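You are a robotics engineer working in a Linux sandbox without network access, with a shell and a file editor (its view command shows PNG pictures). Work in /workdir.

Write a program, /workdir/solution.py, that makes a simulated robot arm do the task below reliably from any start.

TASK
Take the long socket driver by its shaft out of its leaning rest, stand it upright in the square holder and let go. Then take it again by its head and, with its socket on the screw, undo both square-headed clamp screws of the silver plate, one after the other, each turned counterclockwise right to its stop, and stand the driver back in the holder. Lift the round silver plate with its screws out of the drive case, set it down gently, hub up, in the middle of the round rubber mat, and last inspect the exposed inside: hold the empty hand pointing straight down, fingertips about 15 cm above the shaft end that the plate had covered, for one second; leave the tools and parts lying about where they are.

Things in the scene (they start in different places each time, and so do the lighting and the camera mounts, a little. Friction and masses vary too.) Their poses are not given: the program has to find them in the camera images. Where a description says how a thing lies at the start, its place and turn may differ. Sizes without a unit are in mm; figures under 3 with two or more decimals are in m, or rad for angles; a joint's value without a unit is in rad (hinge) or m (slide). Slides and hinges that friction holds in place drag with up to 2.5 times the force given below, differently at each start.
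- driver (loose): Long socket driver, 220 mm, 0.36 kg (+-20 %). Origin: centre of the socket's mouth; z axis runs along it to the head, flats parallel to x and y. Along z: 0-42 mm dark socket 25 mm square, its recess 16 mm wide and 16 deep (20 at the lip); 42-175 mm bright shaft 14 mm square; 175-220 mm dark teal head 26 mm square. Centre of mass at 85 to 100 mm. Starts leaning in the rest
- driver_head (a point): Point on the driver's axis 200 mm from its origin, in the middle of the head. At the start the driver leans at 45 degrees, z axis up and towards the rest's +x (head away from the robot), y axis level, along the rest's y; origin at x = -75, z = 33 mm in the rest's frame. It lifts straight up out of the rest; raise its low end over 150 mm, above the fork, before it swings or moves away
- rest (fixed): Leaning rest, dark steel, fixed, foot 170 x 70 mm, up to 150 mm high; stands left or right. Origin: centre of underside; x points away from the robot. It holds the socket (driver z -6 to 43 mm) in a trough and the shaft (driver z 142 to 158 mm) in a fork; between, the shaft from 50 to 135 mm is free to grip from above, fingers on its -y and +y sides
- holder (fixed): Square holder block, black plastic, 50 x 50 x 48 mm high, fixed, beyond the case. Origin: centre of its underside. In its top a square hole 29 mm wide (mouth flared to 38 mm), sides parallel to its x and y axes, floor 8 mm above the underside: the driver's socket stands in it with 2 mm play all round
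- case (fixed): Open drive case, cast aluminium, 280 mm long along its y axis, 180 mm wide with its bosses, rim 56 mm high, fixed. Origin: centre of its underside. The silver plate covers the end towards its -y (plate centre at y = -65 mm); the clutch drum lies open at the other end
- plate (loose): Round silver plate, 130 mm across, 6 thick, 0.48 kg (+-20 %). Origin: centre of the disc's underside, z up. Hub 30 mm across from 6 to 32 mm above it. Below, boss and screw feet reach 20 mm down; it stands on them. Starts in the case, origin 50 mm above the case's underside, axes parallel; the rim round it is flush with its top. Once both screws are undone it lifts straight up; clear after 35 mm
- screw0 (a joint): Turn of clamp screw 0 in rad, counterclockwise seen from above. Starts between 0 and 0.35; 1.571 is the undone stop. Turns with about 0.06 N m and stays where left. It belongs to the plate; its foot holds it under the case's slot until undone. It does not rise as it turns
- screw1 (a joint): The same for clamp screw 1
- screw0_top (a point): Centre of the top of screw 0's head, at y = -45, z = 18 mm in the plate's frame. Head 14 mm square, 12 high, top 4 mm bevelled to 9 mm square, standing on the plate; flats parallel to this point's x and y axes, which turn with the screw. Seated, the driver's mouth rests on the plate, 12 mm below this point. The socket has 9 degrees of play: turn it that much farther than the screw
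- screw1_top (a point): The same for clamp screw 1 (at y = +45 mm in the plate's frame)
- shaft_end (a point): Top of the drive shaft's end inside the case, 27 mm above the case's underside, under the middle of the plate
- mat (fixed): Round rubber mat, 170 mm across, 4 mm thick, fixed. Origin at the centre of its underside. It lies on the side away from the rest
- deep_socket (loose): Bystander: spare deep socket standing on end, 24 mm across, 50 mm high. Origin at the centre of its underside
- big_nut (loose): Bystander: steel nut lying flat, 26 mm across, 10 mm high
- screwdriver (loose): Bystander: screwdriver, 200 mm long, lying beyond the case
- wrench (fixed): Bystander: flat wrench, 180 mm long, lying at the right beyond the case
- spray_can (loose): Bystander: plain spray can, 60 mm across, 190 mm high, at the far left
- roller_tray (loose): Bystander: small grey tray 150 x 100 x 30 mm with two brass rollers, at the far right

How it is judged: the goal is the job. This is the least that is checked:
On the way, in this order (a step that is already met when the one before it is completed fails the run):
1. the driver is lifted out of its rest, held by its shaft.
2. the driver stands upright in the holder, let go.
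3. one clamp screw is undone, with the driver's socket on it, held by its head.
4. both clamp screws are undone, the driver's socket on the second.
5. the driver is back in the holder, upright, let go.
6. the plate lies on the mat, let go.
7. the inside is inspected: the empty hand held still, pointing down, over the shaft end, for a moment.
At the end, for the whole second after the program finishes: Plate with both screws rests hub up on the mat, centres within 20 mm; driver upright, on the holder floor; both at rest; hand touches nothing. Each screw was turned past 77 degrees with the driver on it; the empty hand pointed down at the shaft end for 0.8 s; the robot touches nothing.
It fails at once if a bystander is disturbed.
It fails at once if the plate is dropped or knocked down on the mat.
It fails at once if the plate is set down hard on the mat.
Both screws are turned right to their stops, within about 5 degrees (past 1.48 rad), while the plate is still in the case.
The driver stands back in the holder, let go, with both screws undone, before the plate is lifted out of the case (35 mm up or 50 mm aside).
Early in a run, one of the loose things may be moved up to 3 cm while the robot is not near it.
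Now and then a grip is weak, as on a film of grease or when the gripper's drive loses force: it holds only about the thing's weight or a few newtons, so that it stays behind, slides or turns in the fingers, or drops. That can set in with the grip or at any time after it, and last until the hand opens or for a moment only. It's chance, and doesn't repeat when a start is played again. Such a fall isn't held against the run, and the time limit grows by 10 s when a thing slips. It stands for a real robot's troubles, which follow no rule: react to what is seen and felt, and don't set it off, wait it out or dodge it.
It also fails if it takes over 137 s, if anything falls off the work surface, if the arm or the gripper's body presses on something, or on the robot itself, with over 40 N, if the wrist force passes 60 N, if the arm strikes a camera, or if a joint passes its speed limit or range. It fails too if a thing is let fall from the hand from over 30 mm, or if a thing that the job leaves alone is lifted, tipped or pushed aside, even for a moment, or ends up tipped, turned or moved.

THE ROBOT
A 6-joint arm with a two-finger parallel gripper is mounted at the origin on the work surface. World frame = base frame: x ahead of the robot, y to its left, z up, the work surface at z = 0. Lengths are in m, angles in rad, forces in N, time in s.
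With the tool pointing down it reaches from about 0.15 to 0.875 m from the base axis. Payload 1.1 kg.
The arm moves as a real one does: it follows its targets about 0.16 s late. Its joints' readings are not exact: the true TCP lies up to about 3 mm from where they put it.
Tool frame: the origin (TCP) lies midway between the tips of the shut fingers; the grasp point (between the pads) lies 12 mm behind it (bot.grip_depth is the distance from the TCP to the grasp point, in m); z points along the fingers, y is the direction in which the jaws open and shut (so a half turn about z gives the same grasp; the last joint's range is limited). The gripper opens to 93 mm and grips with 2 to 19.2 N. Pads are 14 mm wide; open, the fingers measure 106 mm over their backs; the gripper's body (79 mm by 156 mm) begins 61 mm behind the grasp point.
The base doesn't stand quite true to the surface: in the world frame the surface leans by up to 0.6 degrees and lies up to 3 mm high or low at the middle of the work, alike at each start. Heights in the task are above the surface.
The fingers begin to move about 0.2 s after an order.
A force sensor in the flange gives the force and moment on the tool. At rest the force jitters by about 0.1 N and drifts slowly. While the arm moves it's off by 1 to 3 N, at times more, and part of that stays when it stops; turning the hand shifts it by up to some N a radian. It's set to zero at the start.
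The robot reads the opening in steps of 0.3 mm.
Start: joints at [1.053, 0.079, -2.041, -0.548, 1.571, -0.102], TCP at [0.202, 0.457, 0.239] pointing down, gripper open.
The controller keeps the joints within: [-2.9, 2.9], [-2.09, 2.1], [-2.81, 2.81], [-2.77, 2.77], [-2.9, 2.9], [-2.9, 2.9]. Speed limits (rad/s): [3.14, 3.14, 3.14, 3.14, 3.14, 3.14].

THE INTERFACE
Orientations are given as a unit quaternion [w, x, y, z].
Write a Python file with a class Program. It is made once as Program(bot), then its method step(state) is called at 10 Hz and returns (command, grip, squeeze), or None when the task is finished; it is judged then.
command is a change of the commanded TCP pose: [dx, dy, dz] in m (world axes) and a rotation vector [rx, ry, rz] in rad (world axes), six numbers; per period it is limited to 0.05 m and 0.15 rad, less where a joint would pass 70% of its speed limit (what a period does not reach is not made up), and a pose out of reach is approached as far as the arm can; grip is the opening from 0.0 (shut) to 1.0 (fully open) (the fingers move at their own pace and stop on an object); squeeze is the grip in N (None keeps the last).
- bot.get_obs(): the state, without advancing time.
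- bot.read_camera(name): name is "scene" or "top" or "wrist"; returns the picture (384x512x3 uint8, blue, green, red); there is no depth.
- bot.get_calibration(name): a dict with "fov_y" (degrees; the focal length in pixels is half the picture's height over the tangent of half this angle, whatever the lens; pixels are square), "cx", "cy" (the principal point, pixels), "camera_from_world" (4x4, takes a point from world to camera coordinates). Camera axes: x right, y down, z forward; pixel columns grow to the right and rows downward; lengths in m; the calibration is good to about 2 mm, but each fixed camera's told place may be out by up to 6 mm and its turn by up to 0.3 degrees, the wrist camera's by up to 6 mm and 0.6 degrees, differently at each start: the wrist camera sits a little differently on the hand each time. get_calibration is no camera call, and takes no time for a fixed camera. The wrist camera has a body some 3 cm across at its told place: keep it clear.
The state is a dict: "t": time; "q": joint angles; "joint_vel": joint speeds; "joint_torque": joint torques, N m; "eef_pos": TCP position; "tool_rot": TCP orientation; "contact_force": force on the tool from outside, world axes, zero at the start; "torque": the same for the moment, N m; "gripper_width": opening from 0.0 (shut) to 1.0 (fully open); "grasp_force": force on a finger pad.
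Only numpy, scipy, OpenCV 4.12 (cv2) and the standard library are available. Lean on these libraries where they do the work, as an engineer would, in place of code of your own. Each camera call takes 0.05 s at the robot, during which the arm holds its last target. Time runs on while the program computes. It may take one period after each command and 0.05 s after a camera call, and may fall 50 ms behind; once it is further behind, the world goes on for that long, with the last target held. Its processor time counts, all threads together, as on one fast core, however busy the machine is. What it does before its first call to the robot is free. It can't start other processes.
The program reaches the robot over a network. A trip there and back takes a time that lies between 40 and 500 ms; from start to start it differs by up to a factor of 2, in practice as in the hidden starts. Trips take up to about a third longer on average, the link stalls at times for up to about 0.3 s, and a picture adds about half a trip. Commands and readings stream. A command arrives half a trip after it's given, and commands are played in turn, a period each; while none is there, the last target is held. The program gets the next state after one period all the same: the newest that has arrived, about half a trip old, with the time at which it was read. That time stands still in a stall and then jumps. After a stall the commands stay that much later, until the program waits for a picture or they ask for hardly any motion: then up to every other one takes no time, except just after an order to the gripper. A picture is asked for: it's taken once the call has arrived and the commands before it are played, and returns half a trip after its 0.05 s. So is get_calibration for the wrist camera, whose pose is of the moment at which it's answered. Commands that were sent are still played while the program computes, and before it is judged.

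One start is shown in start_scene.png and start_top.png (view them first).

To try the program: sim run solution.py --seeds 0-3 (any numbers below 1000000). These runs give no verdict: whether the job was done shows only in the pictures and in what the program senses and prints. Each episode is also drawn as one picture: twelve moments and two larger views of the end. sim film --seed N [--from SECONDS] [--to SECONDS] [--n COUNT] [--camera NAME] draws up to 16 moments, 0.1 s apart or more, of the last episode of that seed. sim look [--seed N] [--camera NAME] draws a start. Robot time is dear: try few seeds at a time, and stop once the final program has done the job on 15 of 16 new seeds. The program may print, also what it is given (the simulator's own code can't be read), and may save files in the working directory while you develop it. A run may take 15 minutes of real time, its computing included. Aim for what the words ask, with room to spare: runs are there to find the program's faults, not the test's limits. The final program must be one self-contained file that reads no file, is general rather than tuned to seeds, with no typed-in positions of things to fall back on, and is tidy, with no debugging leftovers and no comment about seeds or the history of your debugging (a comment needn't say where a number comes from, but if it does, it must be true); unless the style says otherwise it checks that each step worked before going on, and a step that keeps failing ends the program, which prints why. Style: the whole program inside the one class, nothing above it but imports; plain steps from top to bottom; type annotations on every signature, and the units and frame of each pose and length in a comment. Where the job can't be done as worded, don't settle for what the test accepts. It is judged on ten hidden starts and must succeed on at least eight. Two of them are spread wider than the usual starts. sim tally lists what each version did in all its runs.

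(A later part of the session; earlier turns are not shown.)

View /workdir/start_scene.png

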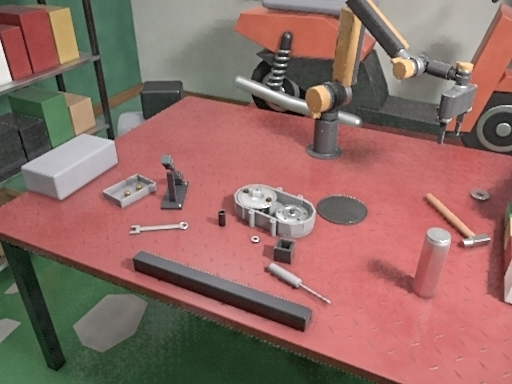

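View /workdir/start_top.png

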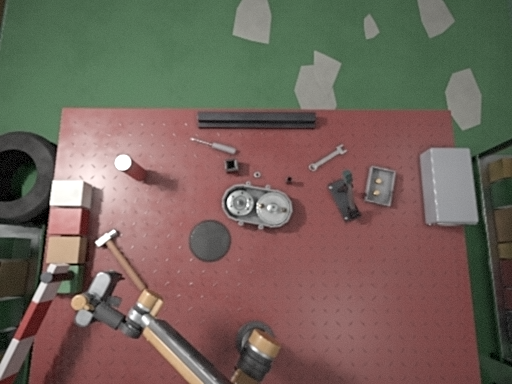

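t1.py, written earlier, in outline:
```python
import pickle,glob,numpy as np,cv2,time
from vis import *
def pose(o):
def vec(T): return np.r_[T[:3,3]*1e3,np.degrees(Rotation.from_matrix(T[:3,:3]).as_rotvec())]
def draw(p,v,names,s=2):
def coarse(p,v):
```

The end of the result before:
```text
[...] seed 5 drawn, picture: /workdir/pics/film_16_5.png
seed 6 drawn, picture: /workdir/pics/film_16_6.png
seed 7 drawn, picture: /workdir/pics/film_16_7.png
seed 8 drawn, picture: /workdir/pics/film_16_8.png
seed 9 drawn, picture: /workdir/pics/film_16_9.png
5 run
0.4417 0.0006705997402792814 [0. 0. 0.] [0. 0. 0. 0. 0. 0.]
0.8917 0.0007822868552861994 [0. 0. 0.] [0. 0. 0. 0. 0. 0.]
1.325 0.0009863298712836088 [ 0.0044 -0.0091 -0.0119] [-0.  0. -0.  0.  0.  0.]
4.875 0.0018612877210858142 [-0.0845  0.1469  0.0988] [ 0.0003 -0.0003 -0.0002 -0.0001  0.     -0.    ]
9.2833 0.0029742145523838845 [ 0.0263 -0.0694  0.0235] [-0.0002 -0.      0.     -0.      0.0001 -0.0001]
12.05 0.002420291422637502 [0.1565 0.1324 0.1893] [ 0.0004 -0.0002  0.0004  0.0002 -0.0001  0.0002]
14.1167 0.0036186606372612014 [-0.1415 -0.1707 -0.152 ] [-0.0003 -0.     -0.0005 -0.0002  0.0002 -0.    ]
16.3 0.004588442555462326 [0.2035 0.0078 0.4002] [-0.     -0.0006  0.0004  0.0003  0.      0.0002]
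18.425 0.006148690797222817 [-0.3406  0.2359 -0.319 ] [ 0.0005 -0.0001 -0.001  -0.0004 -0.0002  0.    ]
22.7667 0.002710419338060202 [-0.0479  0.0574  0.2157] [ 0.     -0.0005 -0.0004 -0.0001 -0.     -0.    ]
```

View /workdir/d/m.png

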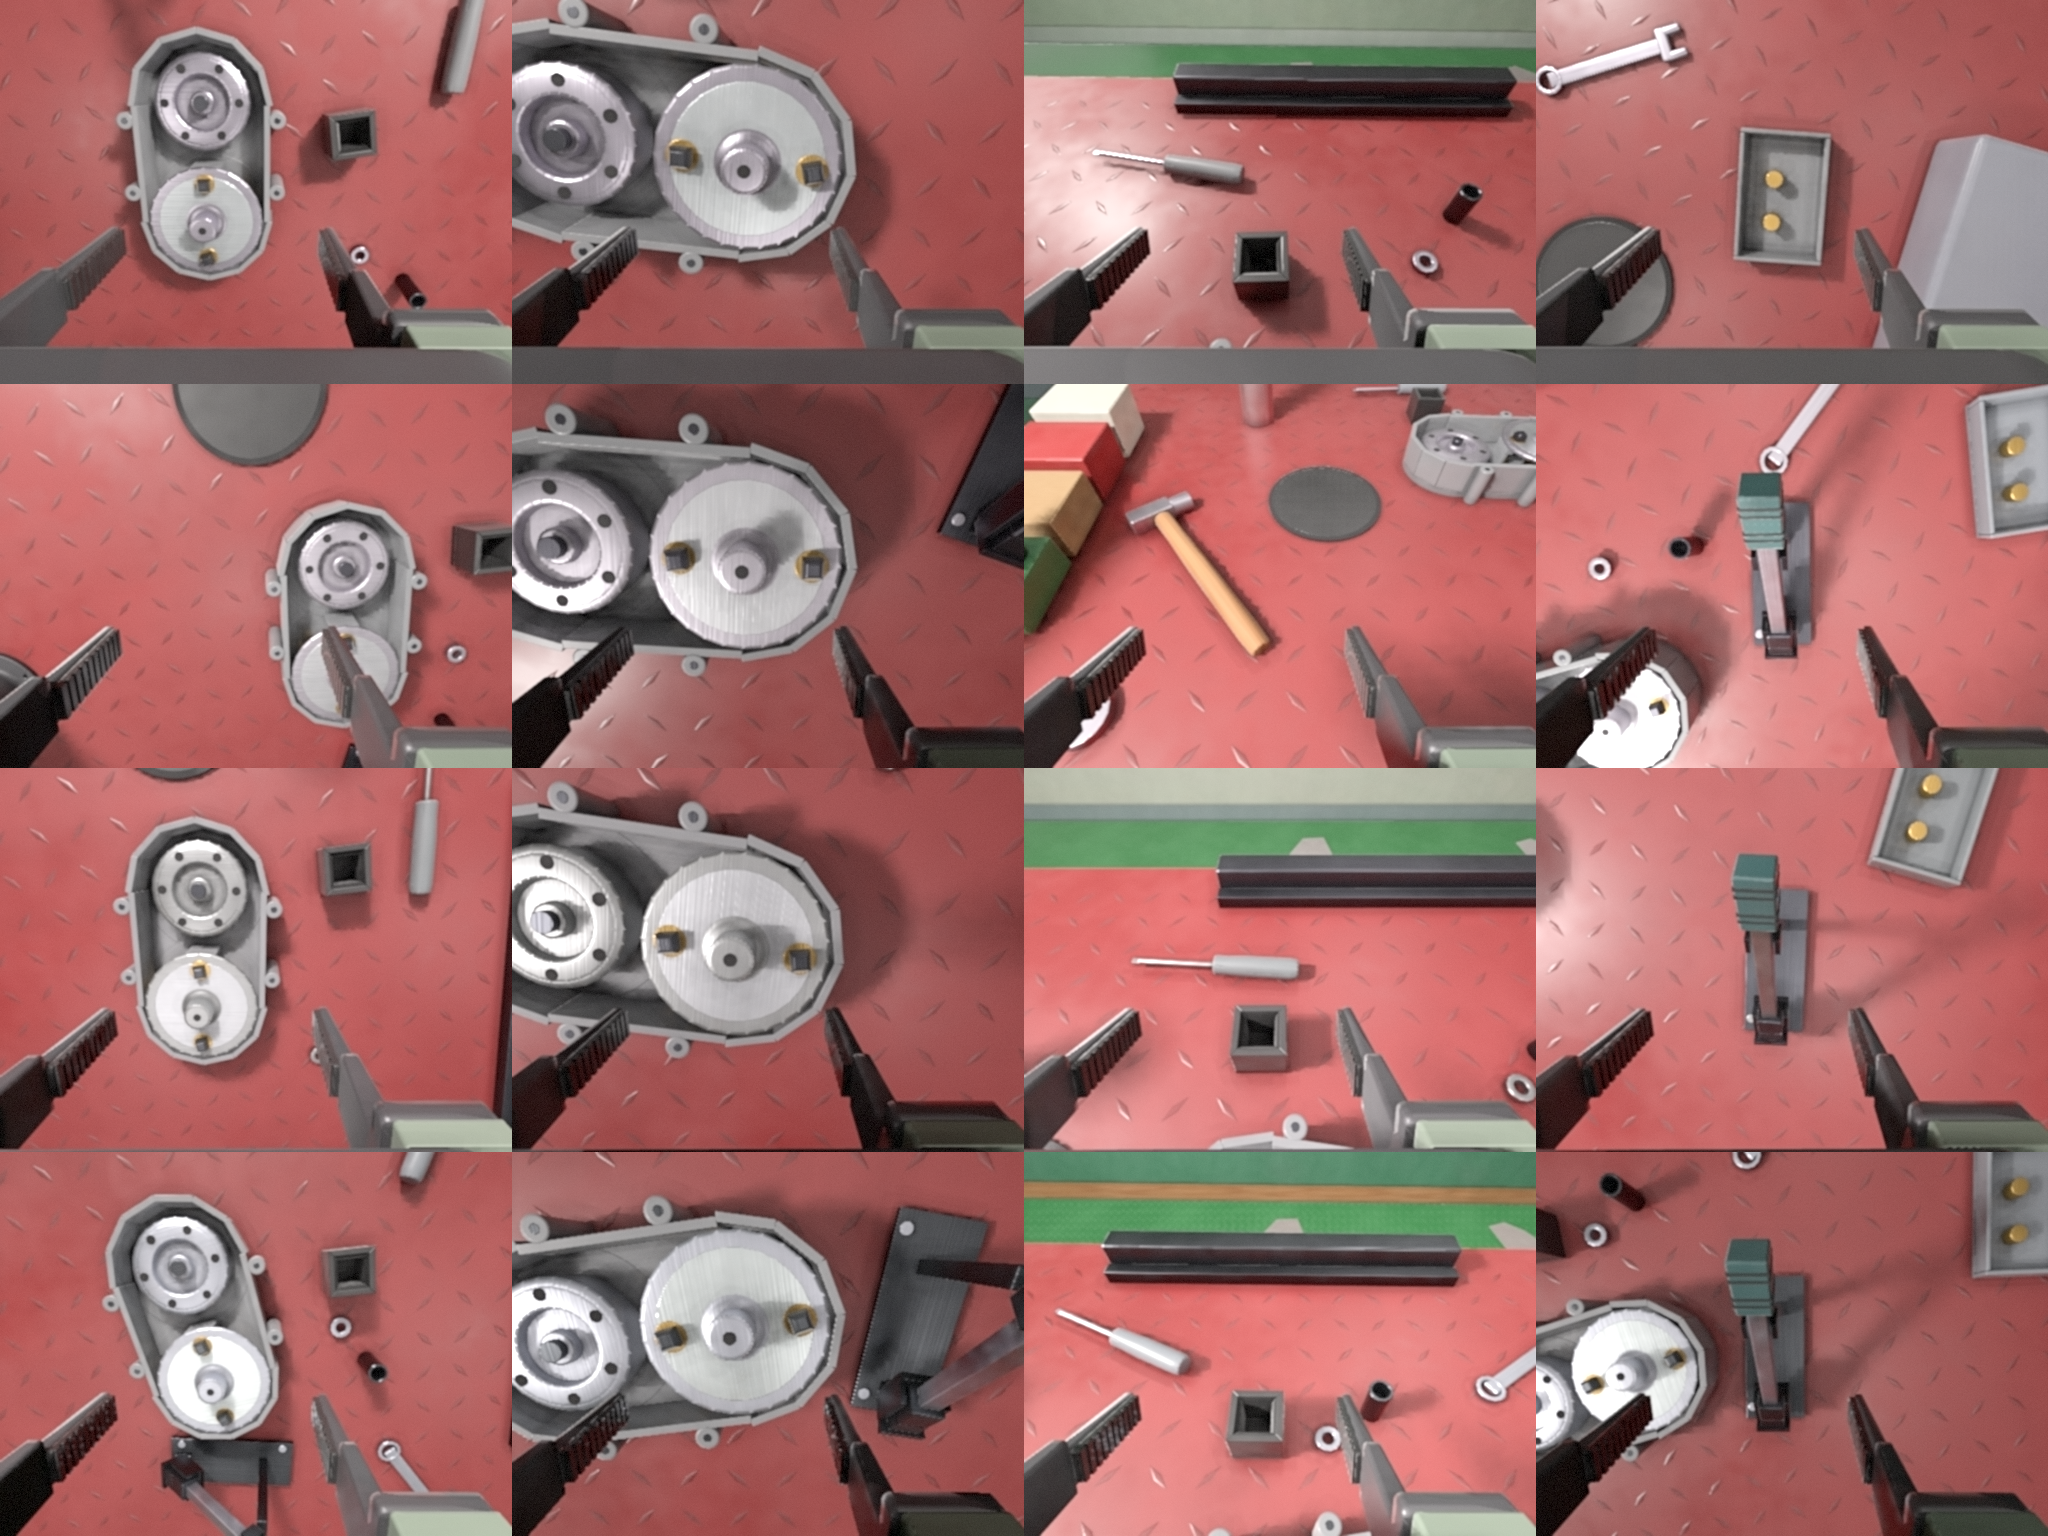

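```bash
cd /workdir; cat > t2.py <<'E'
from t1 import *
P2=[pickle.load(open(f,'rb')) for f in sorted(glob.glob('d/p2_*'))]
def coarse(p,v,sc,verbose=True):
    F=p.frame; lean=F(-.075,0,.033,0,np.pi/4,0)
    def pick(name,poses,edges):
        s1=p.agreement(v,edges,poses,.8);s2=p.agreement(sc,edges,poses,1.2);s=s1+s2;i=s.argmax();b=poses[i]
        far=np.linalg.norm(poses[:,:2,3]-b[:2,3],axis=1)>.04
        if verbose:print(name,len(poses),vec(b)[[0,1,5]],s1[i].round(2),s2[i].round(2),s[far].max().round(2) if far.any() else None,end=' | ')
        p.pose[name]=b
    pick('case',p.find(v,'case',.056,.055,np.radians(np.arange(-180,180,6))),np.concatenate([p.edges['rim'],p.carry(F(0,-.065,.05),p.edges['plate'])]))
    p.pose['plate']=p.pose['case']@F(0,-.065,.05);c=p.pose['case'][:2,3]
    pick('mat',p.find(v,'mat',0,.065,[0],[('case',.15)]),p.edges['mat'])
    h=p.find(v,'holder',.048,.015,np.radians(np.arange(-45,45,10)),[('case',.11),('mat',.1)])
    pick('holder',h[(h[:,0,3]>c[0]+.05)&(np.abs(h[:,1,3]-c[1])<.25)],np.concatenate([p.square(25,48),p.square(16,44)]))
    r=p.find(v,'rest',0,.018,np.radians(np.arange(-75,76,5)),[('case',.12)])
    pick('rest',r[(r[:,1,3]-c[1])*(p.pose['mat'][1,3]-c[1])<0],np.concatenate([p.edges['rest'][::2],p.carry(lean,np.concatenate([p.prism(13,175,220),p.prism(7,42,175,5)]))]))
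    p.pose['driver']=p.pose['rest']@lean
    if verbose:print()
def setup(pics,G=None,verbose=False):
    p=Program();p.build_models(G);p.pose={}
    coarse(p,p.view('top',*pics[0][1:3]),p.view('scene',*pics[1][1:3]),verbose)
    p.told=p.pose['camera']=np.linalg.inv(pics[2][2]['camera_from_world']@pose(pics[2][4]))
    V=[p.view('wrist',w[1],w[2],pose(w[3])) for w in pics[2:]]
    return p,V
def calib(p,V):
    drv=p.pose.pop('driver')
    g=np.arange(-.008,.0081,.001);mv=p.frames(np.array([(x,y,z,0,0,0) for x in g for y in g for z in g]))
    s=sum(p.agreement(v,p.edges['fingers'],v.tool@mv,1.) for v in V[:3])/3
    p.pose['camera']=np.linalg.inv(mv[s.argmax()])@p.told
    print('fingers',s.max().round(2),vec(mv[s.argmax()]),end=' ')
    print(p.search(V[1],'case',(.02,.02,.004,0,0,.08),(.002,.002,.004,1,1,.016),1.5),end=' ')
    p.pose['plate']=p.pose['case']@p.frame(0,-.065,.05)
    print(p.search(V[1],'holder',(.02,.02,0,0,0,.3),(.001,.001,1,1,1,.05),1.))
    S=[(v,'fingers') for v in V[:3]]+[(v,n) for v in V[1:3] for n in ('case','plate','holder')]
    sl=(.01,.01,.003,.007,.007,.05)
    t=time.process_time()
    sup=p.fit(S,dict(camera=(.004,)*3+(.008,)*3,case=sl,plate=sl,holder=sl),dict(camera=p.told),reaches=(5,4,2.5,2))
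    p.pose['driver']=drv
    print(np.array(sup),round(time.process_time()-t,2),'cam',vec(np.linalg.inv(p.told)@p.pose['camera']))
    for n in('case','plate','holder'):print('   ',n,vec(p.pose[n]))
    print('    rel',vec(np.linalg.inv(p.pose['case'])@p.pose['plate']))
    return S
if __name__=='__main__':
    for l,pics in P+P2: setup(pics,verbose=True)
    out=[]
    for l,pics in P2:
        p,V=setup(pics);calib(p,V);out.append(np.hstack([draw(p,v,['fingers','case','plate','holder']) for v in V[1:3]]))
    cv2.imwrite('d/m.png',np.vstack([out[0],out[2]]))
E
OMP_NUM_THREADS=1 python3 t2.py
```

View /workdir/d/m.png

```text
case 18300 [478.  32. -12.] 0.45 0.31 0.36 | mat 18 [ 562. -256.    0.] 0.78 0.67 None | holder 234 [652.  92.   5.] 0.52 0.38 0.27 | rest 12989 [496. 374.   5.] 0.31 0.25 0.42 | 
case 17220 [532. -52.  12.] 0.47 0.21 0.25 | mat 18 [ 550. -358.    0.] 0.62 0.67 None | holder 378 [706. -34.   5.] 0.37 0.35 0.25 | rest 9610 [544.  74. -10.] 0.23 0.2 0.38 | 
case 17520 [448. -76. -12.] 0.49 0.19 0.36 | mat 18 [ 532. -364.    0.] 0.65 0.69 None | holder 216 [604. -10.  15.] 0.45 0.31 0.22 | rest 11191 [454. 224.  15.] 0.31 0.22 0.39 | 
case 19860 [514.  26.   0.] 0.42 0.35 0.32 | mat 22 [454. 350.   0.] 0.79 0.68 None | holder 108 [694.  92.  15.] 0.5 0.54 0.05 | rest 13113 [ 526. -358.   10.] 0.29 0.28 0.39 | 
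case 18000 [436.  86.  -6.] 0.41 0.29 0.34 | mat 18 [ 466. -352.    0.] 0.79 0.67 None | holder 405 [604. 104.   5.] 0.54 0.4 0.27 | rest 12090 [448. 350.  -5.] 0.19 0.2 0.35 | 
case 17580 [490.  80.  -6.] 0.41 0.33 0.36 | mat 19 [406. 350.   0.] 0.82 0.59 None | holder 72 [658. 140.  -5.] 0.39 0.27 0.2 | rest 11315 [ 568. -202.  -20.] 0.45 0.32 0.44 | 
case 40980 [478. 104. -12.] 0.36 0.33 0.34 | mat 220 [484. 380.   0.] 0.82 0.65 0.44 | holder 288 [646. 182.   5.] 0.43 0.43 0.27 | rest 12586 [ 376. -346.    5.] 0.23 0.27 0.27 | 
case 18240 [466. -28.   6.] 0.46 0.34 0.34 | mat 21 [478. 290.   0.] 0.78 0.62 None | holder 369 [640.  14.   5.] 0.47 0.35 0.35 | rest 12555 [ 466. -238.  -10.] 0.4 0.27 0.32 | 
case 18420 [520.  56.   6.] 0.46 0.33 0.32 | mat 24 [598. 344.   0.] 0.76 0.78 None | holder 135 [676. 152.  15.] 0.36 0.46 0.12 | rest 12493 [ 376. -352.  -20.] 0.27 0.26 0.32 | 
fingers 0.55 [3. 2. 1. 0. 0. 0.] 0.49144575 0.5654131
[0.7  0.72 0.58 0.92 0.71 0.78 0.93 0.75 0.89] 0.16 cam [-2.93  4.13  1.    0.19  0.16 -0.56]
    case [439.52  93.71  -1.76  -0.4    0.19  -6.33]
    plate [432.8   30.    47.31   0.    -0.06  -5.58]
    holder [607.68 109.34  -3.84  -0.13   0.05   1.89]
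    rel [  0.2  -64.42  48.62   0.42  -0.23   0.75]
fingers 0.56 [-1.  3. -7.  0.  0.  0.] 0.47389507 0.65906674
[0.62 0.7  0.66 0.88 0.83 0.86 0.81 0.79 0.82] 0.15 cam [-3.72 -1.23  6.76  0.36  0.33 -0.15]
    case [485.55  82.21  -3.46   0.02  -0.11  -3.69]
    plate [481.22  18.33  44.12   0.03  -0.05  -4.79]
    holder [660.59 149.93  -4.97  -0.12  -0.07  -0.33]
    rel [ -0.12 -64.01  47.6    0.01   0.06  -1.11]
fingers 0.57 [-1. -1. -4.  0.  0.  0.] 0.50878966 0.5832471
[0.65 0.59 0.66 0.84 0.74 0.86 0.88 0.77 0.9 ] 0.16 cam [ 0.74 -0.44  3.35  0.52 -0.01 -0.23]
    case [482.3  110.11  -1.96  -0.32   0.21  -7.74]
    plate [473.8   47.06  47.38   0.05  -0.08  -8.16]
    holder [652.03 181.78  -5.04  -0.16   0.28   0.06]
    rel [ -0.1  -63.92  48.97   0.39  -0.26  -0.42]
fingers 0.5 [-2. -2. -3.  0.  0.  0.] 0.52190983 0.57873064
[0.65 0.61 0.73 0.87 0.75 0.88 0.82 0.79 0.87] 0.16 cam [ 1.19 -1.95  3.33  0.26 -0.12 -0.58]
    case [464.96 -21.67  -0.88  -0.26   0.21   8.12]
    plate [473.63 -84.36  47.37   0.12  -0.07   8.99]
    holder [639.03  22.34  -4.43   0.03   0.03  -0.81]
    rel [ -0.47 -63.49  47.98   0.36  -0.3    0.87]
fingers 0.53 [-1.  3. -4.  0.  0.  0.] 0.48322424 0.56519353
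[0.67 0.65 0.6  0.87 0.81 0.76 0.96 0.85 0.81] 0.16 cam [-3.79 -1.51  4.06 -0.08  0.09 -0.36]
    case [513.52  58.28  -3.11  -0.34   0.22   7.83]
    plate [522.35  -5.33  44.84   0.19  -0.04   7.61]
    holder [675.19 149.71  -4.49  -0.08   0.1   11.49]
    rel [ -0.12 -64.49  47.58   0.51  -0.29  -0.22]
```

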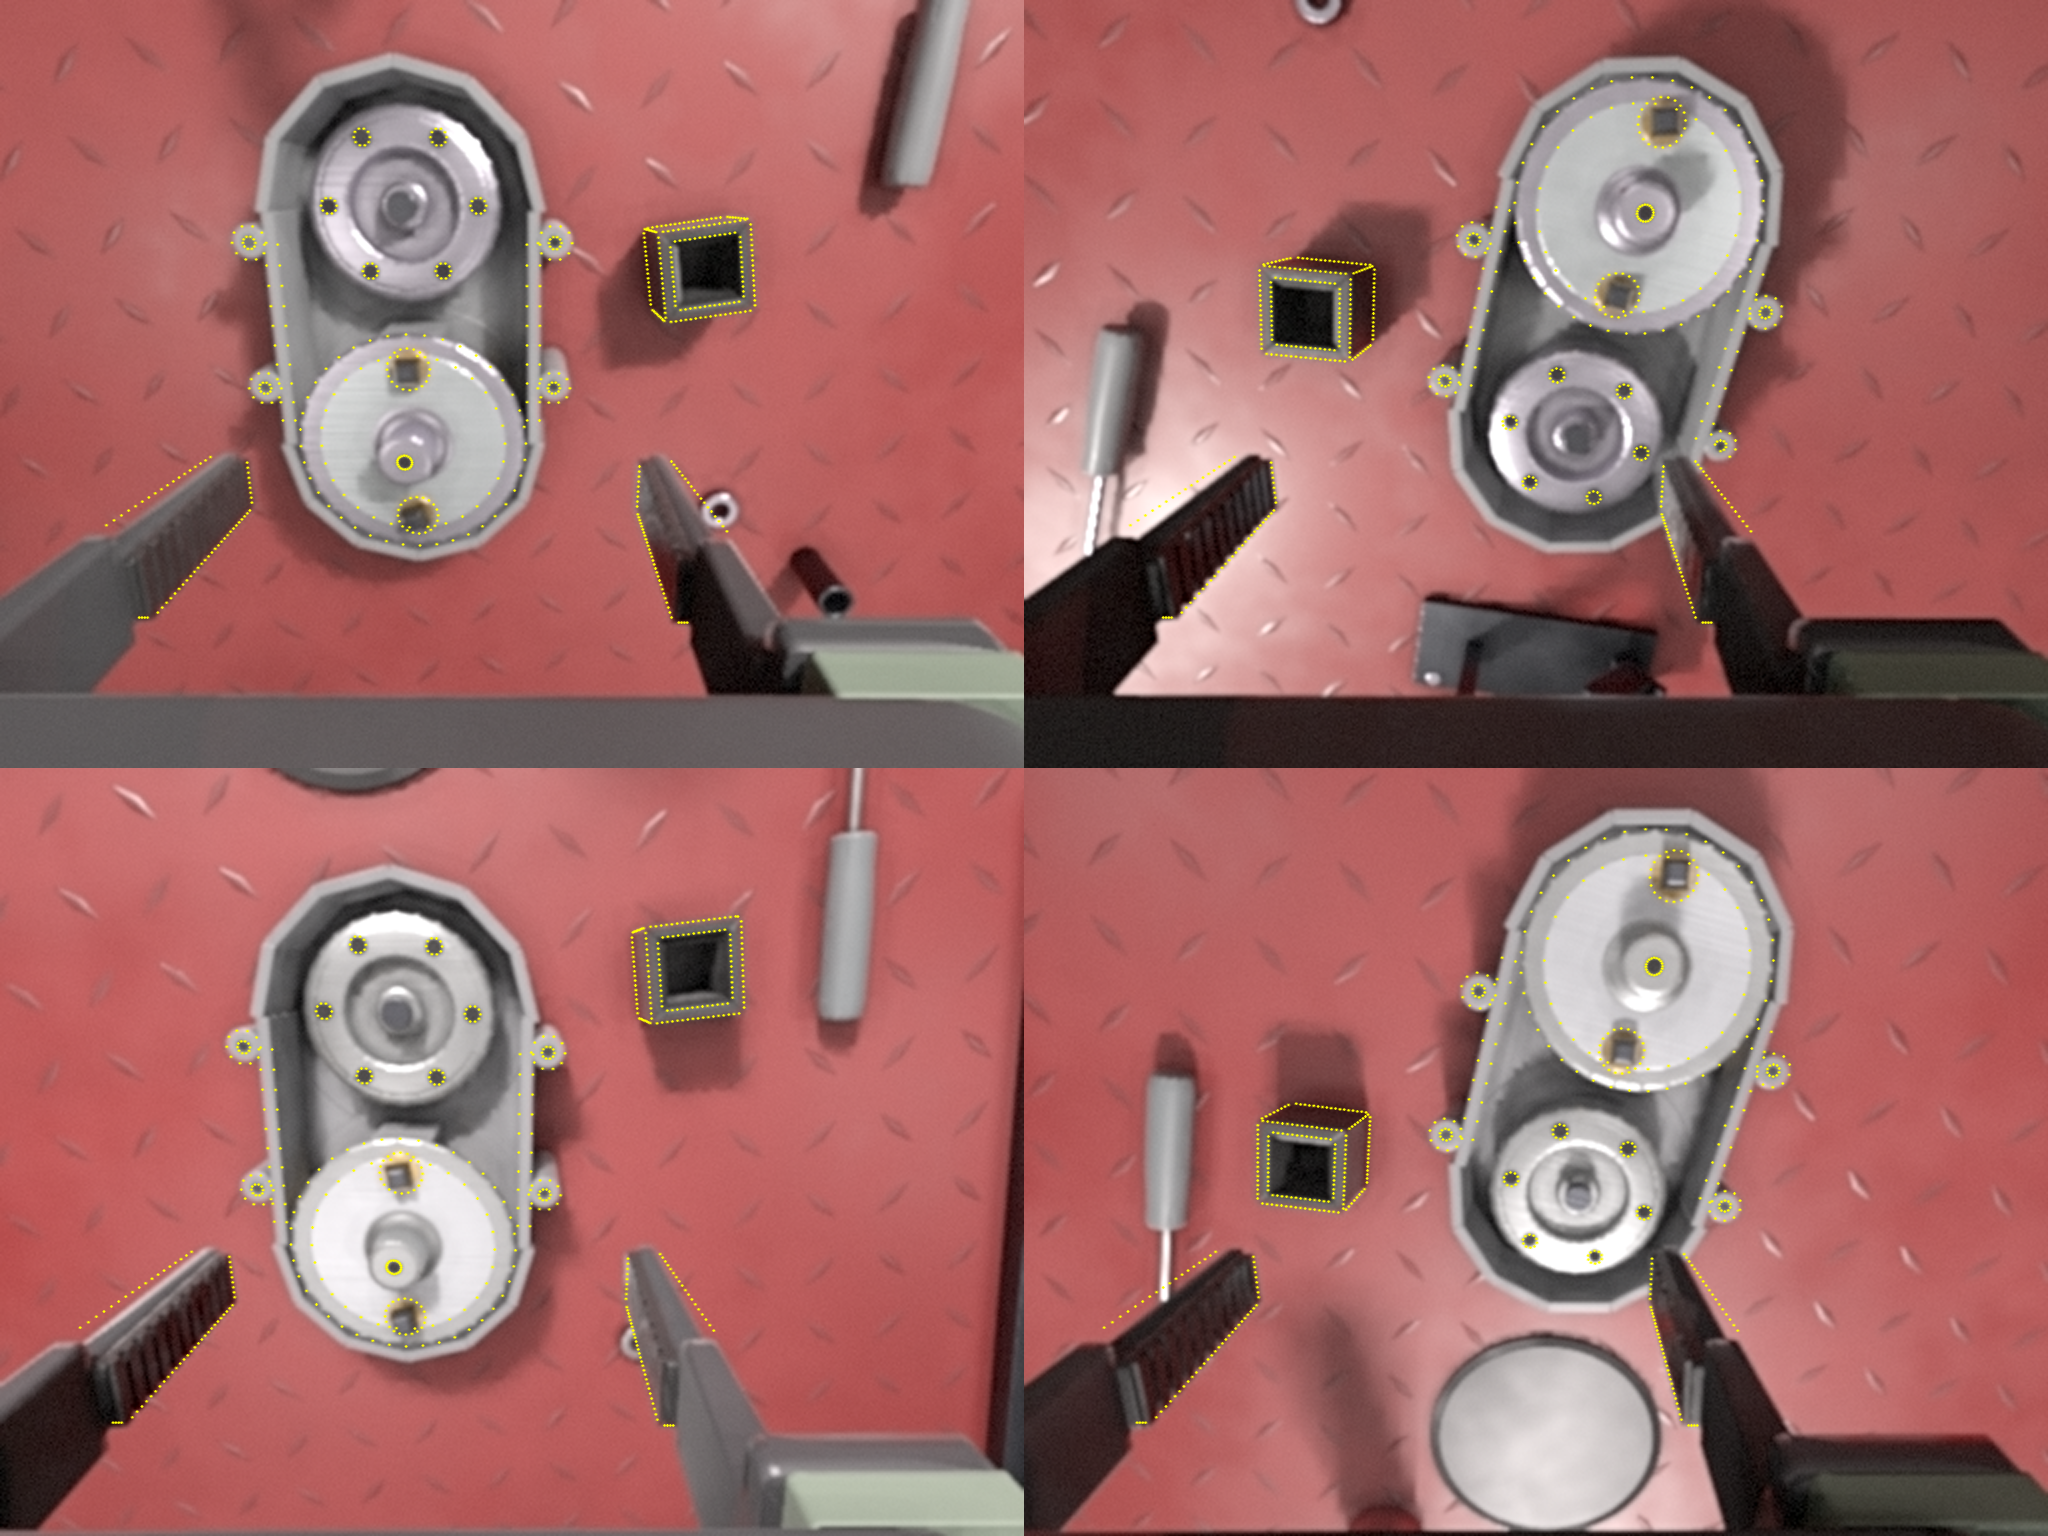

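```bash
cd /workdir; cat > t3.py <<'E'
from t2 import *
import io,contextlib
from scipy.spatial import cKDTree
G=dict(o0=52,o1=54.5,ox0=7,ox1=7)
free='bx by0 by1 bz br bh dy dz dr dh ri ro wr hd ho hm fx fr o0 o1 ox0 ox1 rim rimi fy ft wz hz'.split()
gs=np.array([{'fy':.2,'ft':.5,'wz':.5,'hz':.3}.get(k,3.) for k in free])
for it in range(3):
    runs=[]
    for l,pics in P2:
        p,V=setup(pics,G)
        with contextlib.redirect_stdout(io.StringIO()): S=calib(p,V)
        p.pose.pop('driver')
        S=[s for s in S]
        # close-up with own tool offset
        keep={n:p.pose[n].copy() for n in('case','plate')}
        p.search(V[3],'case',(.005,.005,.004,0,0,0),(.0005,.0005,.002,1,1,1),1.)
        p.fit([(V[3],'case')],dict(case=(.003,)*3+(.005,)*3))
        d=keep['case']@np.linalg.inv(p.pose['case']);print('shift',vec(np.linalg.inv(keep['case'])@p.pose['case']));V[3].tool=d@V[3].tool;p.pose.update(keep)
        S+=[(V[3],'case'),(V[3],'plate')]
        runs.append((p,V,S))
    q=Program();q.build_models(G);E0={n:e[:,0] for n,e in q.edges.items()};G0=q.G
    dE={n:[] for n in E0}
    for k in free:
        q.build_models({**G0,k:G0[k]+1e-4})
        for n in E0:dE[n].append((q.edges[n][:,0]-E0[n])/1e-4 if len(q.edges[n])==len(E0[n]) else 0*E0[n])
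    dE={n:np.array(v) for n,v in dE.items()}
    M=[[(cKDTree(E0[n]).query(m[0])[1],)+m[1:] for v,n in S for m in [p.match(v,n,2.5)]] for p,V,S in runs]
    base=[(dict(p.pose),V[3].tool.copy()) for p,V,S in runs]
    sg=np.r_[(.004,)*3+(.008,)*3,(.01,.01,.003,.007,.007,.05),(.002,.002,.0001,1e-4,1e-4,.03),(.01,.01,.003,.007,.007,.05),(.002,)*3+(.004,)*3]
    def f(x):
        g=x[:len(free)]*gs;E={n:E0[n]+np.tensordot(g,dE[n],1) for n in ('case','plate','holder','fingers')};out=[x]
        for (p,V,S),m,(b,T3),y in zip(runs,M,base,x[len(free):].reshape(len(runs),-1)):
            y=(y*sg).reshape(-1,6)
            p.pose['camera']=p.told@p.frame(*y[0]);p.pose['case']=b['case']@p.frame(*y[1]);p.pose['plate']=p.pose['case']@p.frame(0,-.065,.05)@p.frame(*y[2]);p.pose['holder']=b['holder']@p.frame(*y[3]);V[3].tool=T3@p.frame(*y[4])
            for (v,n),(i,t,nr,w) in zip(S,m):
                e=w*((p.project(v,p.placed(v,n),E[n][i])-t)*nr).sum(1);out.append(2*e/(1+(e/.5)**2)**.35)
        return np.concatenate(out)
    x0=np.zeros(len(free)+30*len(runs))
    for i,(p,V,S) in enumerate(runs):
        d=np.linalg.inv(p.told)@p.pose['camera'];x0[len(free)+30*i:][:6]=np.r_[d[:3,3],Rotation.from_matrix(d[:3,:3]).as_rotvec()]/sg[:6]
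    r=least_squares(f,x0,max_nfev=12);f(r.x)
    G={**G0,**{k:round(float(G0[k]+d),2) for k,d in zip(free,r.x[:len(free)]*gs)}};print(G,r.cost)
    for p,V,S in runs:print(vec(np.linalg.inv(p.told)@p.pose['camera']),vec(p.pose['case']),vec(p.pose['holder']),vec(np.linalg.inv(p.pose['case'])@p.pose['plate']))
pickle.dump(G,open('d/G.pkl','wb'))
out=[]
for p,V,S in runs[:4]:
    p.build_models(G);out.append(draw(p,V[3],['fingers','case','plate']))
cv2.imwrite('d/m.png',np.vstack([np.hstack(out[:2]),np.hstack(out[2:])]))
E
OMP_NUM_THREADS=1 python3 t3.py
```

View /workdir/d/m.png

```text
shift [ 0.08 -1.55  0.02 -0.14 -0.01  0.09]
shift [ 1.23 -0.89  1.16 -0.27 -0.01  0.09]
shift [-0.27 -1.1  -0.23 -0.17 -0.04  0.02]
shift [-1.05 -1.02 -0.92 -0.22 -0.07  0.13]
shift [-0.39 -1.2   0.26 -0.22  0.06  0.09]
{'bx': 80.68, 'by0': 49.64, 'by1': -29.93, 'bz': 56.41, 'br': 8.83, 'bh': 2.98, 'dy': 67.37, 'dz': 46.54, 'dr': 39.83, 'dh': 4.31, 'ri': 53.29, 'ro': 64.09, 'wr': 11.37, 'wz': 6.84, 'hd': 3.91, 'hz': 32.31, 'ho': 24.92, 'hm': 18.35, 'hzz': 48, 'fy': 46.24, 'fx': -5.85, 'ft': -0.65, 'fr': -44.13, 'o0': 51.54, 'o1': 53.73, 'ox0': 8.14, 'ox1': 7.82, 'rim': 73.12, 'rimi': 66.44, 'rv': 75.3} 1757.4862361197916
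[-2.58  3.22  1.   -0.01  0.07 -0.3 ] [439.59  95.27  -1.8    0.22   0.26  -6.59] [607.46 108.65  -2.92  -0.5    0.05   1.75] [  0.13 -64.83  50.02   0.    -0.     0.03]
[-3.17 -1.93  6.79  0.24  0.21  0.17] [484.6   83.39  -3.23   0.51   0.29  -4.04] [660.64 148.11  -5.62  -0.35  -0.3   -0.86] [ -0.26 -64.7   49.96   0.     0.    -0.12]
[ 1.25 -0.99  3.64  0.39 -0.12  0.19] [482.35 112.21  -2.4    0.38   0.23  -8.27] [651.95 180.77  -4.46  -0.31   0.61  -0.31] [ -0.06 -64.7   50.03   0.     0.    -0.  ]
[ 1.58 -2.44  3.46  0.17 -0.21 -0.25] [464.61 -19.67  -1.53   0.25   0.23   7.7 ] [638.99  21.68  -3.74   0.48  -0.01  -0.65] [ -0.15 -64.77  49.99   0.    -0.    -0.17]
[-3.15 -2.36  4.27 -0.3  -0.05  0.03] [513.37  60.12  -2.5    0.35   0.16   7.41] [674.88 148.51  -2.34  -0.53   0.31  11.27] [  0.1  -64.81  50.02   0.    -0.    -0.14]
shift [ 0.5  -2.38 -0.31  0.01  0.04 -0.03]
shift [ 2.76 -1.17  1.07  0.03 -0.06  0.06]
shift [ 0.47 -2.19 -0.    0.1   0.03  0.05]
shift [-0.43 -2.19 -0.3   0.11 -0.05  0.14]
shift [ 0.11 -2.48 -0.09  0.    0.05  0.03]
{'bx': 80.68, 'by0': 49.42, 'by1': -30.11, 'bz': 56.47, 'br': 8.82, 'bh': 2.99, 'dy': 67.08, 'dz': 46.47, 'dr': 39.79, 'dh': 4.32, 'ri': 53.34, 'ro': 63.95, 'wr': 11.26, 'wz': 7.08, 'hd': 3.94, 'hz': 32.56, 'ho': 24.91, 'hm': 18.29, 'hzz': 48, 'fy': 46.18, 'fx': -5.67, 'ft': -0.96, 'fr': -44.37, 'o0': 51.43, 'o1': 53.61, 'ox0': 8.36, 'ox1': 8.04, 'rim': 73.1, 'rimi': 66.41, 'rv': 75.3} 1748.6188116967237
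[-2.56  3.07  0.86 -0.06  0.06 -0.25] [439.68  95.62  -1.41   0.35   0.21  -6.65] [607.31 108.54  -2.17  -0.53   0.04   1.63] [  0.22 -64.85  50.01   0.    -0.    -0.3 ]
[-3.21 -2.05  6.66  0.21  0.21  0.18] [484.46  83.59  -2.93   0.44   0.45  -4.04] [660.8  147.98  -5.76  -0.36  -0.33  -0.88] [ -0.47 -64.97  49.97   0.     0.    -0.46]
[ 1.24 -1.13  3.56  0.35 -0.13  0.21] [482.39 112.51  -2.15   0.39   0.28  -8.3 ] [651.84 180.76  -3.8   -0.16   0.55  -0.35] [ -0.11 -64.83  50.02   0.     0.    -0.06]
[ 1.57 -2.49  3.37  0.16 -0.21 -0.22] [464.58 -19.38  -1.32   0.28   0.21   7.66] [639.06  21.71  -3.74   0.63   0.01  -0.69] [ -0.12 -64.98  50.01   0.     0.    -0.03]
[-3.15 -2.55  4.1  -0.34 -0.05  0.04] [513.35  60.39  -2.18   0.37   0.16   7.4 ] [674.7  148.44  -1.84  -0.66   0.45  11.42] [  0.12 -65.02  50.02   0.    -0.    -0.14]
shift [ 0.55 -2.44 -0.27  0.02  0.03 -0.02]
shift [ 2.87 -1.23  1.    0.05 -0.06  0.06]
shift [ 0.53 -2.25  0.02  0.13  0.05  0.  ]
shift [-0.42 -2.21 -0.29  0.14 -0.03  0.15]
shift [ 0.13 -2.47 -0.28  0.01  0.05  0.  ]
{'bx': 80.7, 'by0': 49.39, 'by1': -30.18, 'bz': 56.53, 'br': 8.8, 'bh': 2.99, 'dy': 67.06, 'dz': 46.45, 'dr': 39.81, 'dh': 4.32, 'ri': 53.37, 'ro': 64.01, 'wr': 11.24, 'wz': 7.26, 'hd': 3.93, 'hz': 32.7, 'ho': 24.92, 'hm': 18.28, 'hzz': 48, 'fy': 46.16, 'fx': -5.65, 'ft': -1.27, 'fr': -44.69, 'o0': 51.42, 'o1': 53.58, 'ox0': 8.38, 'ox1': 8.05, 'rim': 73.11, 'rimi': 66.44, 'rv': 75.3} 1756.2687900494689
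[-2.59  3.16  0.57 -0.05  0.07 -0.26] [439.66  95.7   -1.28   0.39   0.22  -6.64] [607.31 108.56  -1.97  -0.54   0.09   1.75] [  0.24 -64.94  50.     0.    -0.    -0.37]
[-3.22 -1.94  6.38  0.22  0.22  0.18] [484.46  83.6   -2.72   0.43   0.48  -4.06] [660.83 147.98  -5.47  -0.43  -0.33  -0.93] [ -0.44 -64.98  49.97   0.     0.    -0.33]
[ 1.27 -1.02  3.29  0.35 -0.13  0.23] [482.35 112.61  -2.06   0.42   0.3   -8.32] [651.91 180.74  -3.78  -0.19   0.63  -0.33] [ -0.11 -64.96  50.01   0.     0.     0.01]
[ 1.52 -2.4   3.08  0.17 -0.2  -0.23] [464.55 -19.33  -1.18   0.28   0.23   7.68] [639.1   21.72  -3.62   0.56   0.02  -0.69] [ -0.14 -65.1   50.     0.     0.    -0.03]
[-3.15 -2.45  3.85 -0.34 -0.05  0.05] [513.35  60.41  -1.99   0.35   0.14   7.38] [674.64 148.4   -1.54  -0.65   0.53  11.43] [  0.17 -65.01  50.03   0.    -0.    -0.19]
```

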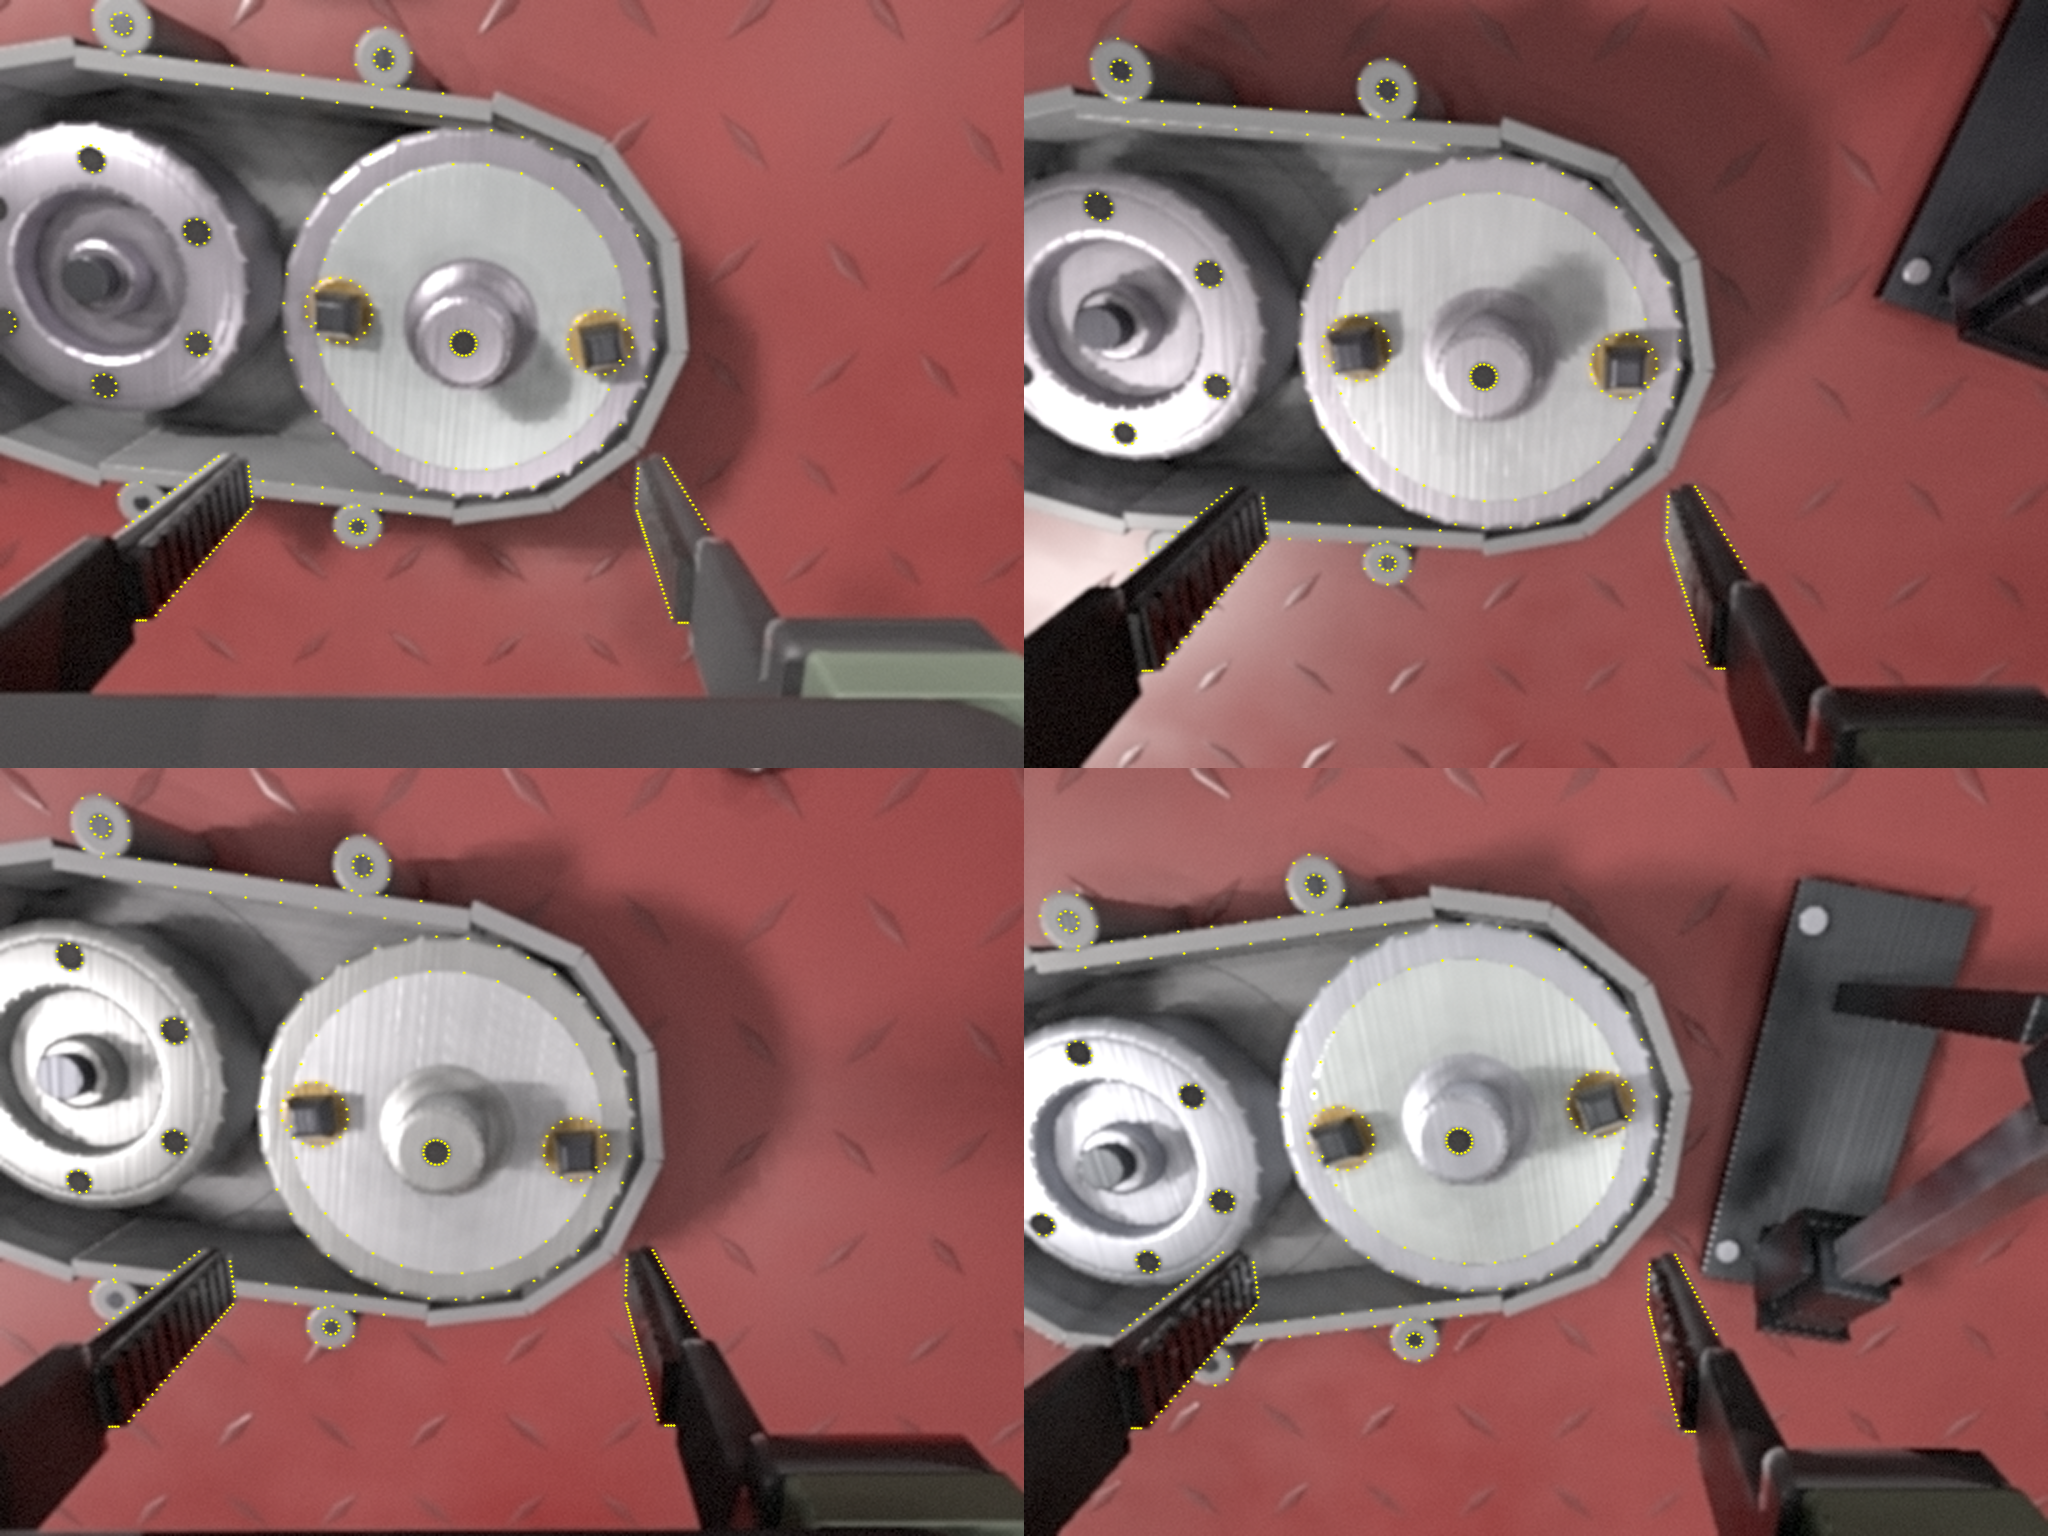

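```bash
cd /workdir; cat > t4.py <<'E'
from t2 import *
import io,contextlib
G=pickle.load(open('d/G.pkl','rb'))
for l,pics in P2:
    p,V=setup(pics,G)
    with contextlib.redirect_stdout(io.StringIO()): S=calib(p,V)
    p.pose.pop('driver');keep=dict(p.pose);print('cam',vec(np.linalg.inv(p.told)@p.pose['camera']))
    for i in range(1,8):
        s=f'{i} {V[i].tool[:3,3]*1e3} '
        for n in('case','holder'):
            p.pose=dict(keep)
            if len(p.visible(V[i],n))<.5*len(p.edges[n]): s+=' '*60;continue
            p.search(V[i],n,(.006,.006,.004,0,0,0),(.0005,.0005,.002,1,1,1),1.)
            sup=p.fit([(V[i],n)],{n:(.004,)*3+(.005,)*3})
            s+=f'{n} {vec(p.pose[n])-vec(keep[n])} {sup[0]:.2f} '
        print(s)
E
OMP_NUM_THREADS=1 python3 t4.py
```

```text
cam [-2.56  3.16  0.62 -0.05  0.06 -0.25]
1 [488.4   96.37 260.88] case [0.14 0.09 0.31 0.03 0.01 0.04] 0.94 holder [ 0.92 -0.54 -3.83 -0.07 -0.03  0.02] 0.84 
2 [488.55  96.09 260.81] case [-0.05 -0.04  0.1   0.03  0.01 -0.01] 0.98 holder [-0.07 -0.09  0.38  0.    0.01  0.  ] 0.93 
3 [409.75  28.07 131.05] case [ 0.36 -2.5  -0.06  0.    0.04 -0.01] 0.92                                                             
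4 [590.18 104.38 130.86]                                                             holder [ 0.32  0.63 -2.17  0.16  0.11 -0.05] 0.87 
5 [550.59 104.57 181.34]                                                             holder [ 0.04  1.2   0.3  -0.07 -0.01  0.01] 0.92 
6 [551.22 104.98 245.84] case [ 0.61  0.2   0.68  0.01  0.01 -0.06] 0.94 holder [ 0.35  0.24 -1.64  0.07  0.    0.02] 0.97 
7 [ 641.62 -531.23  236.56]                                                                                                                         
cam [-3.19 -1.95  6.41  0.22  0.21  0.19]
1 [383.26 185.17 260.81] case [-0.07 -0.03 -0.06  0.04  0.06 -0.01] 0.92 holder [-0.99  0.5   1.64 -0.04 -0.   -0.  ] 0.87 
2 [383.53 184.94 260.8 ] case [ 0.    0.04 -0.05  0.03  0.05  0.02] 0.91                                                             
3 [464.29  15.78 130.93] case [ 2.7  -1.35  1.03  0.04 -0.04  0.06] 0.94                                                             
4 [128.48 428.45 130.86]                                                                                                                         
5 [ 88.49 428.51 180.87] case [-3.63 -2.15 -4.6  -0.01  0.1   0.05] 0.95 holder [-4.1  -2.48 -3.55 -0.   -0.01 -0.02] 0.79 
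6 [ 87.94 428.55 250.48]                                                                                                                         
7 [ 568.26 -201.25  240.91]                                                                                                                         
cam [ 1.26 -1.1   3.27  0.32 -0.13  0.22]
1 [534.57 126.39 260.9 ] case [-0.02 -0.01 -0.08  0.02  0.02  0.01] 0.94 holder [-0.53  0.11  1.53  0.    0.09 -0.01] 0.79 
2 [534.75 126.08 260.82] case [-0.09  0.15 -0.46  0.02  0.02 -0.03] 0.96 holder [ 0.81  0.68 -2.35  0.01  0.07 -0.02] 0.94 
3 [457.67  40.04 131.  ] case [ 0.16 -2.23 -0.13  0.14  0.07 -0.  ] 0.94                                                             
4 [632.24 176.38 130.88]                                                             holder [-0.51  0.28 -1.51  0.08 -0.04  0.1 ] 0.88 
5 [592.57 176.59 181.39]                                                             holder [ 1.28  0.86 -2.69  0.06  0.04  0.08] 0.88 
6 [592.48 176.94 248.55] case [ 0.05  0.47  0.22  0.03  0.08 -0.04] 0.92 holder [-0.06  0.    1.13  0.04  0.   -0.04] 0.95 
7 [ 388.98 -351.13  238.91]                                                                                                                         
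cam [ 1.55 -2.45  3.09  0.15 -0.21 -0.22]
1 [518.42 -14.55 260.91] case [ 0.1  -0.03  0.17  0.05  0.01  0.01] 0.94 holder [-1.41  0.49  5.03 -0.06  0.02 -0.04] 0.92 
2 [518.59 -14.86 260.8 ] case [-0.15  0.24 -0.51 -0.    0.02 -0.02] 0.95 holder [ 1.54  0.93 -3.74 -0.01  0.01 -0.06] 0.89 
3 [453.36 -91.94 131.12] case [-0.2  -2.18 -0.44  0.14  0.    0.13] 0.97                                                             
4 [620.16  14.25 130.9 ]                                                             holder [-1.55  0.44 -1.01 -0.02 -0.03  0.12] 0.87 
5 [580.55  14.75 181.31]                                                             holder [ 0.87  1.31 -2.71 -0.14 -0.02  0.1 ] 0.80 
6 [581.14  14.25 246.58] case [-0.07  1.41  0.02  0.03  0.03  0.05] 0.94 holder [-0.89  2.02 -1.31  0.14  0.01  0.01] 0.84 
7 [ 467.68 -237.12  237.8 ]                                                                                                                         
cam [-3.14 -2.41  3.87 -0.33 -0.05  0.06]
1 [568.83  83.78 260.91] case [ 0.04  0.02 -0.03  0.01  0.    0.03] 0.93 holder [ 0.44 -0.01 -2.26 -0.04 -0.01  0.01] 0.82 
2 [568.94  83.46 260.7 ] case [-0.05  0.02 -0.03  0.03  0.03 -0.03] 0.96 holder [-0.04 -0.09  0.19 -0.02  0.03  0.  ] 0.77 
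3 [507.33  -7.91 131.07] case [ 0.47 -2.45 -0.21  0.01  0.04 -0.  ] 0.95                                                             
4 [662.33 146.15 130.96]                                                             holder [-0.5   0.39 -2.73  0.09  0.07  0.05] 0.75 
5 [622.61 146.59 181.4 ]                                                             holder [-0.2   1.44 -1.49 -0.04 -0.02  0.05] 0.90 
6 [622.41 146.96 248.65] case [-0.18  0.54  0.46  0.02  0.   -0.06] 0.95 holder [-0.38  0.33 -2.32  0.08  0.01  0.04] 0.98 
7 [ 383.01 -363.05  239.05]
```

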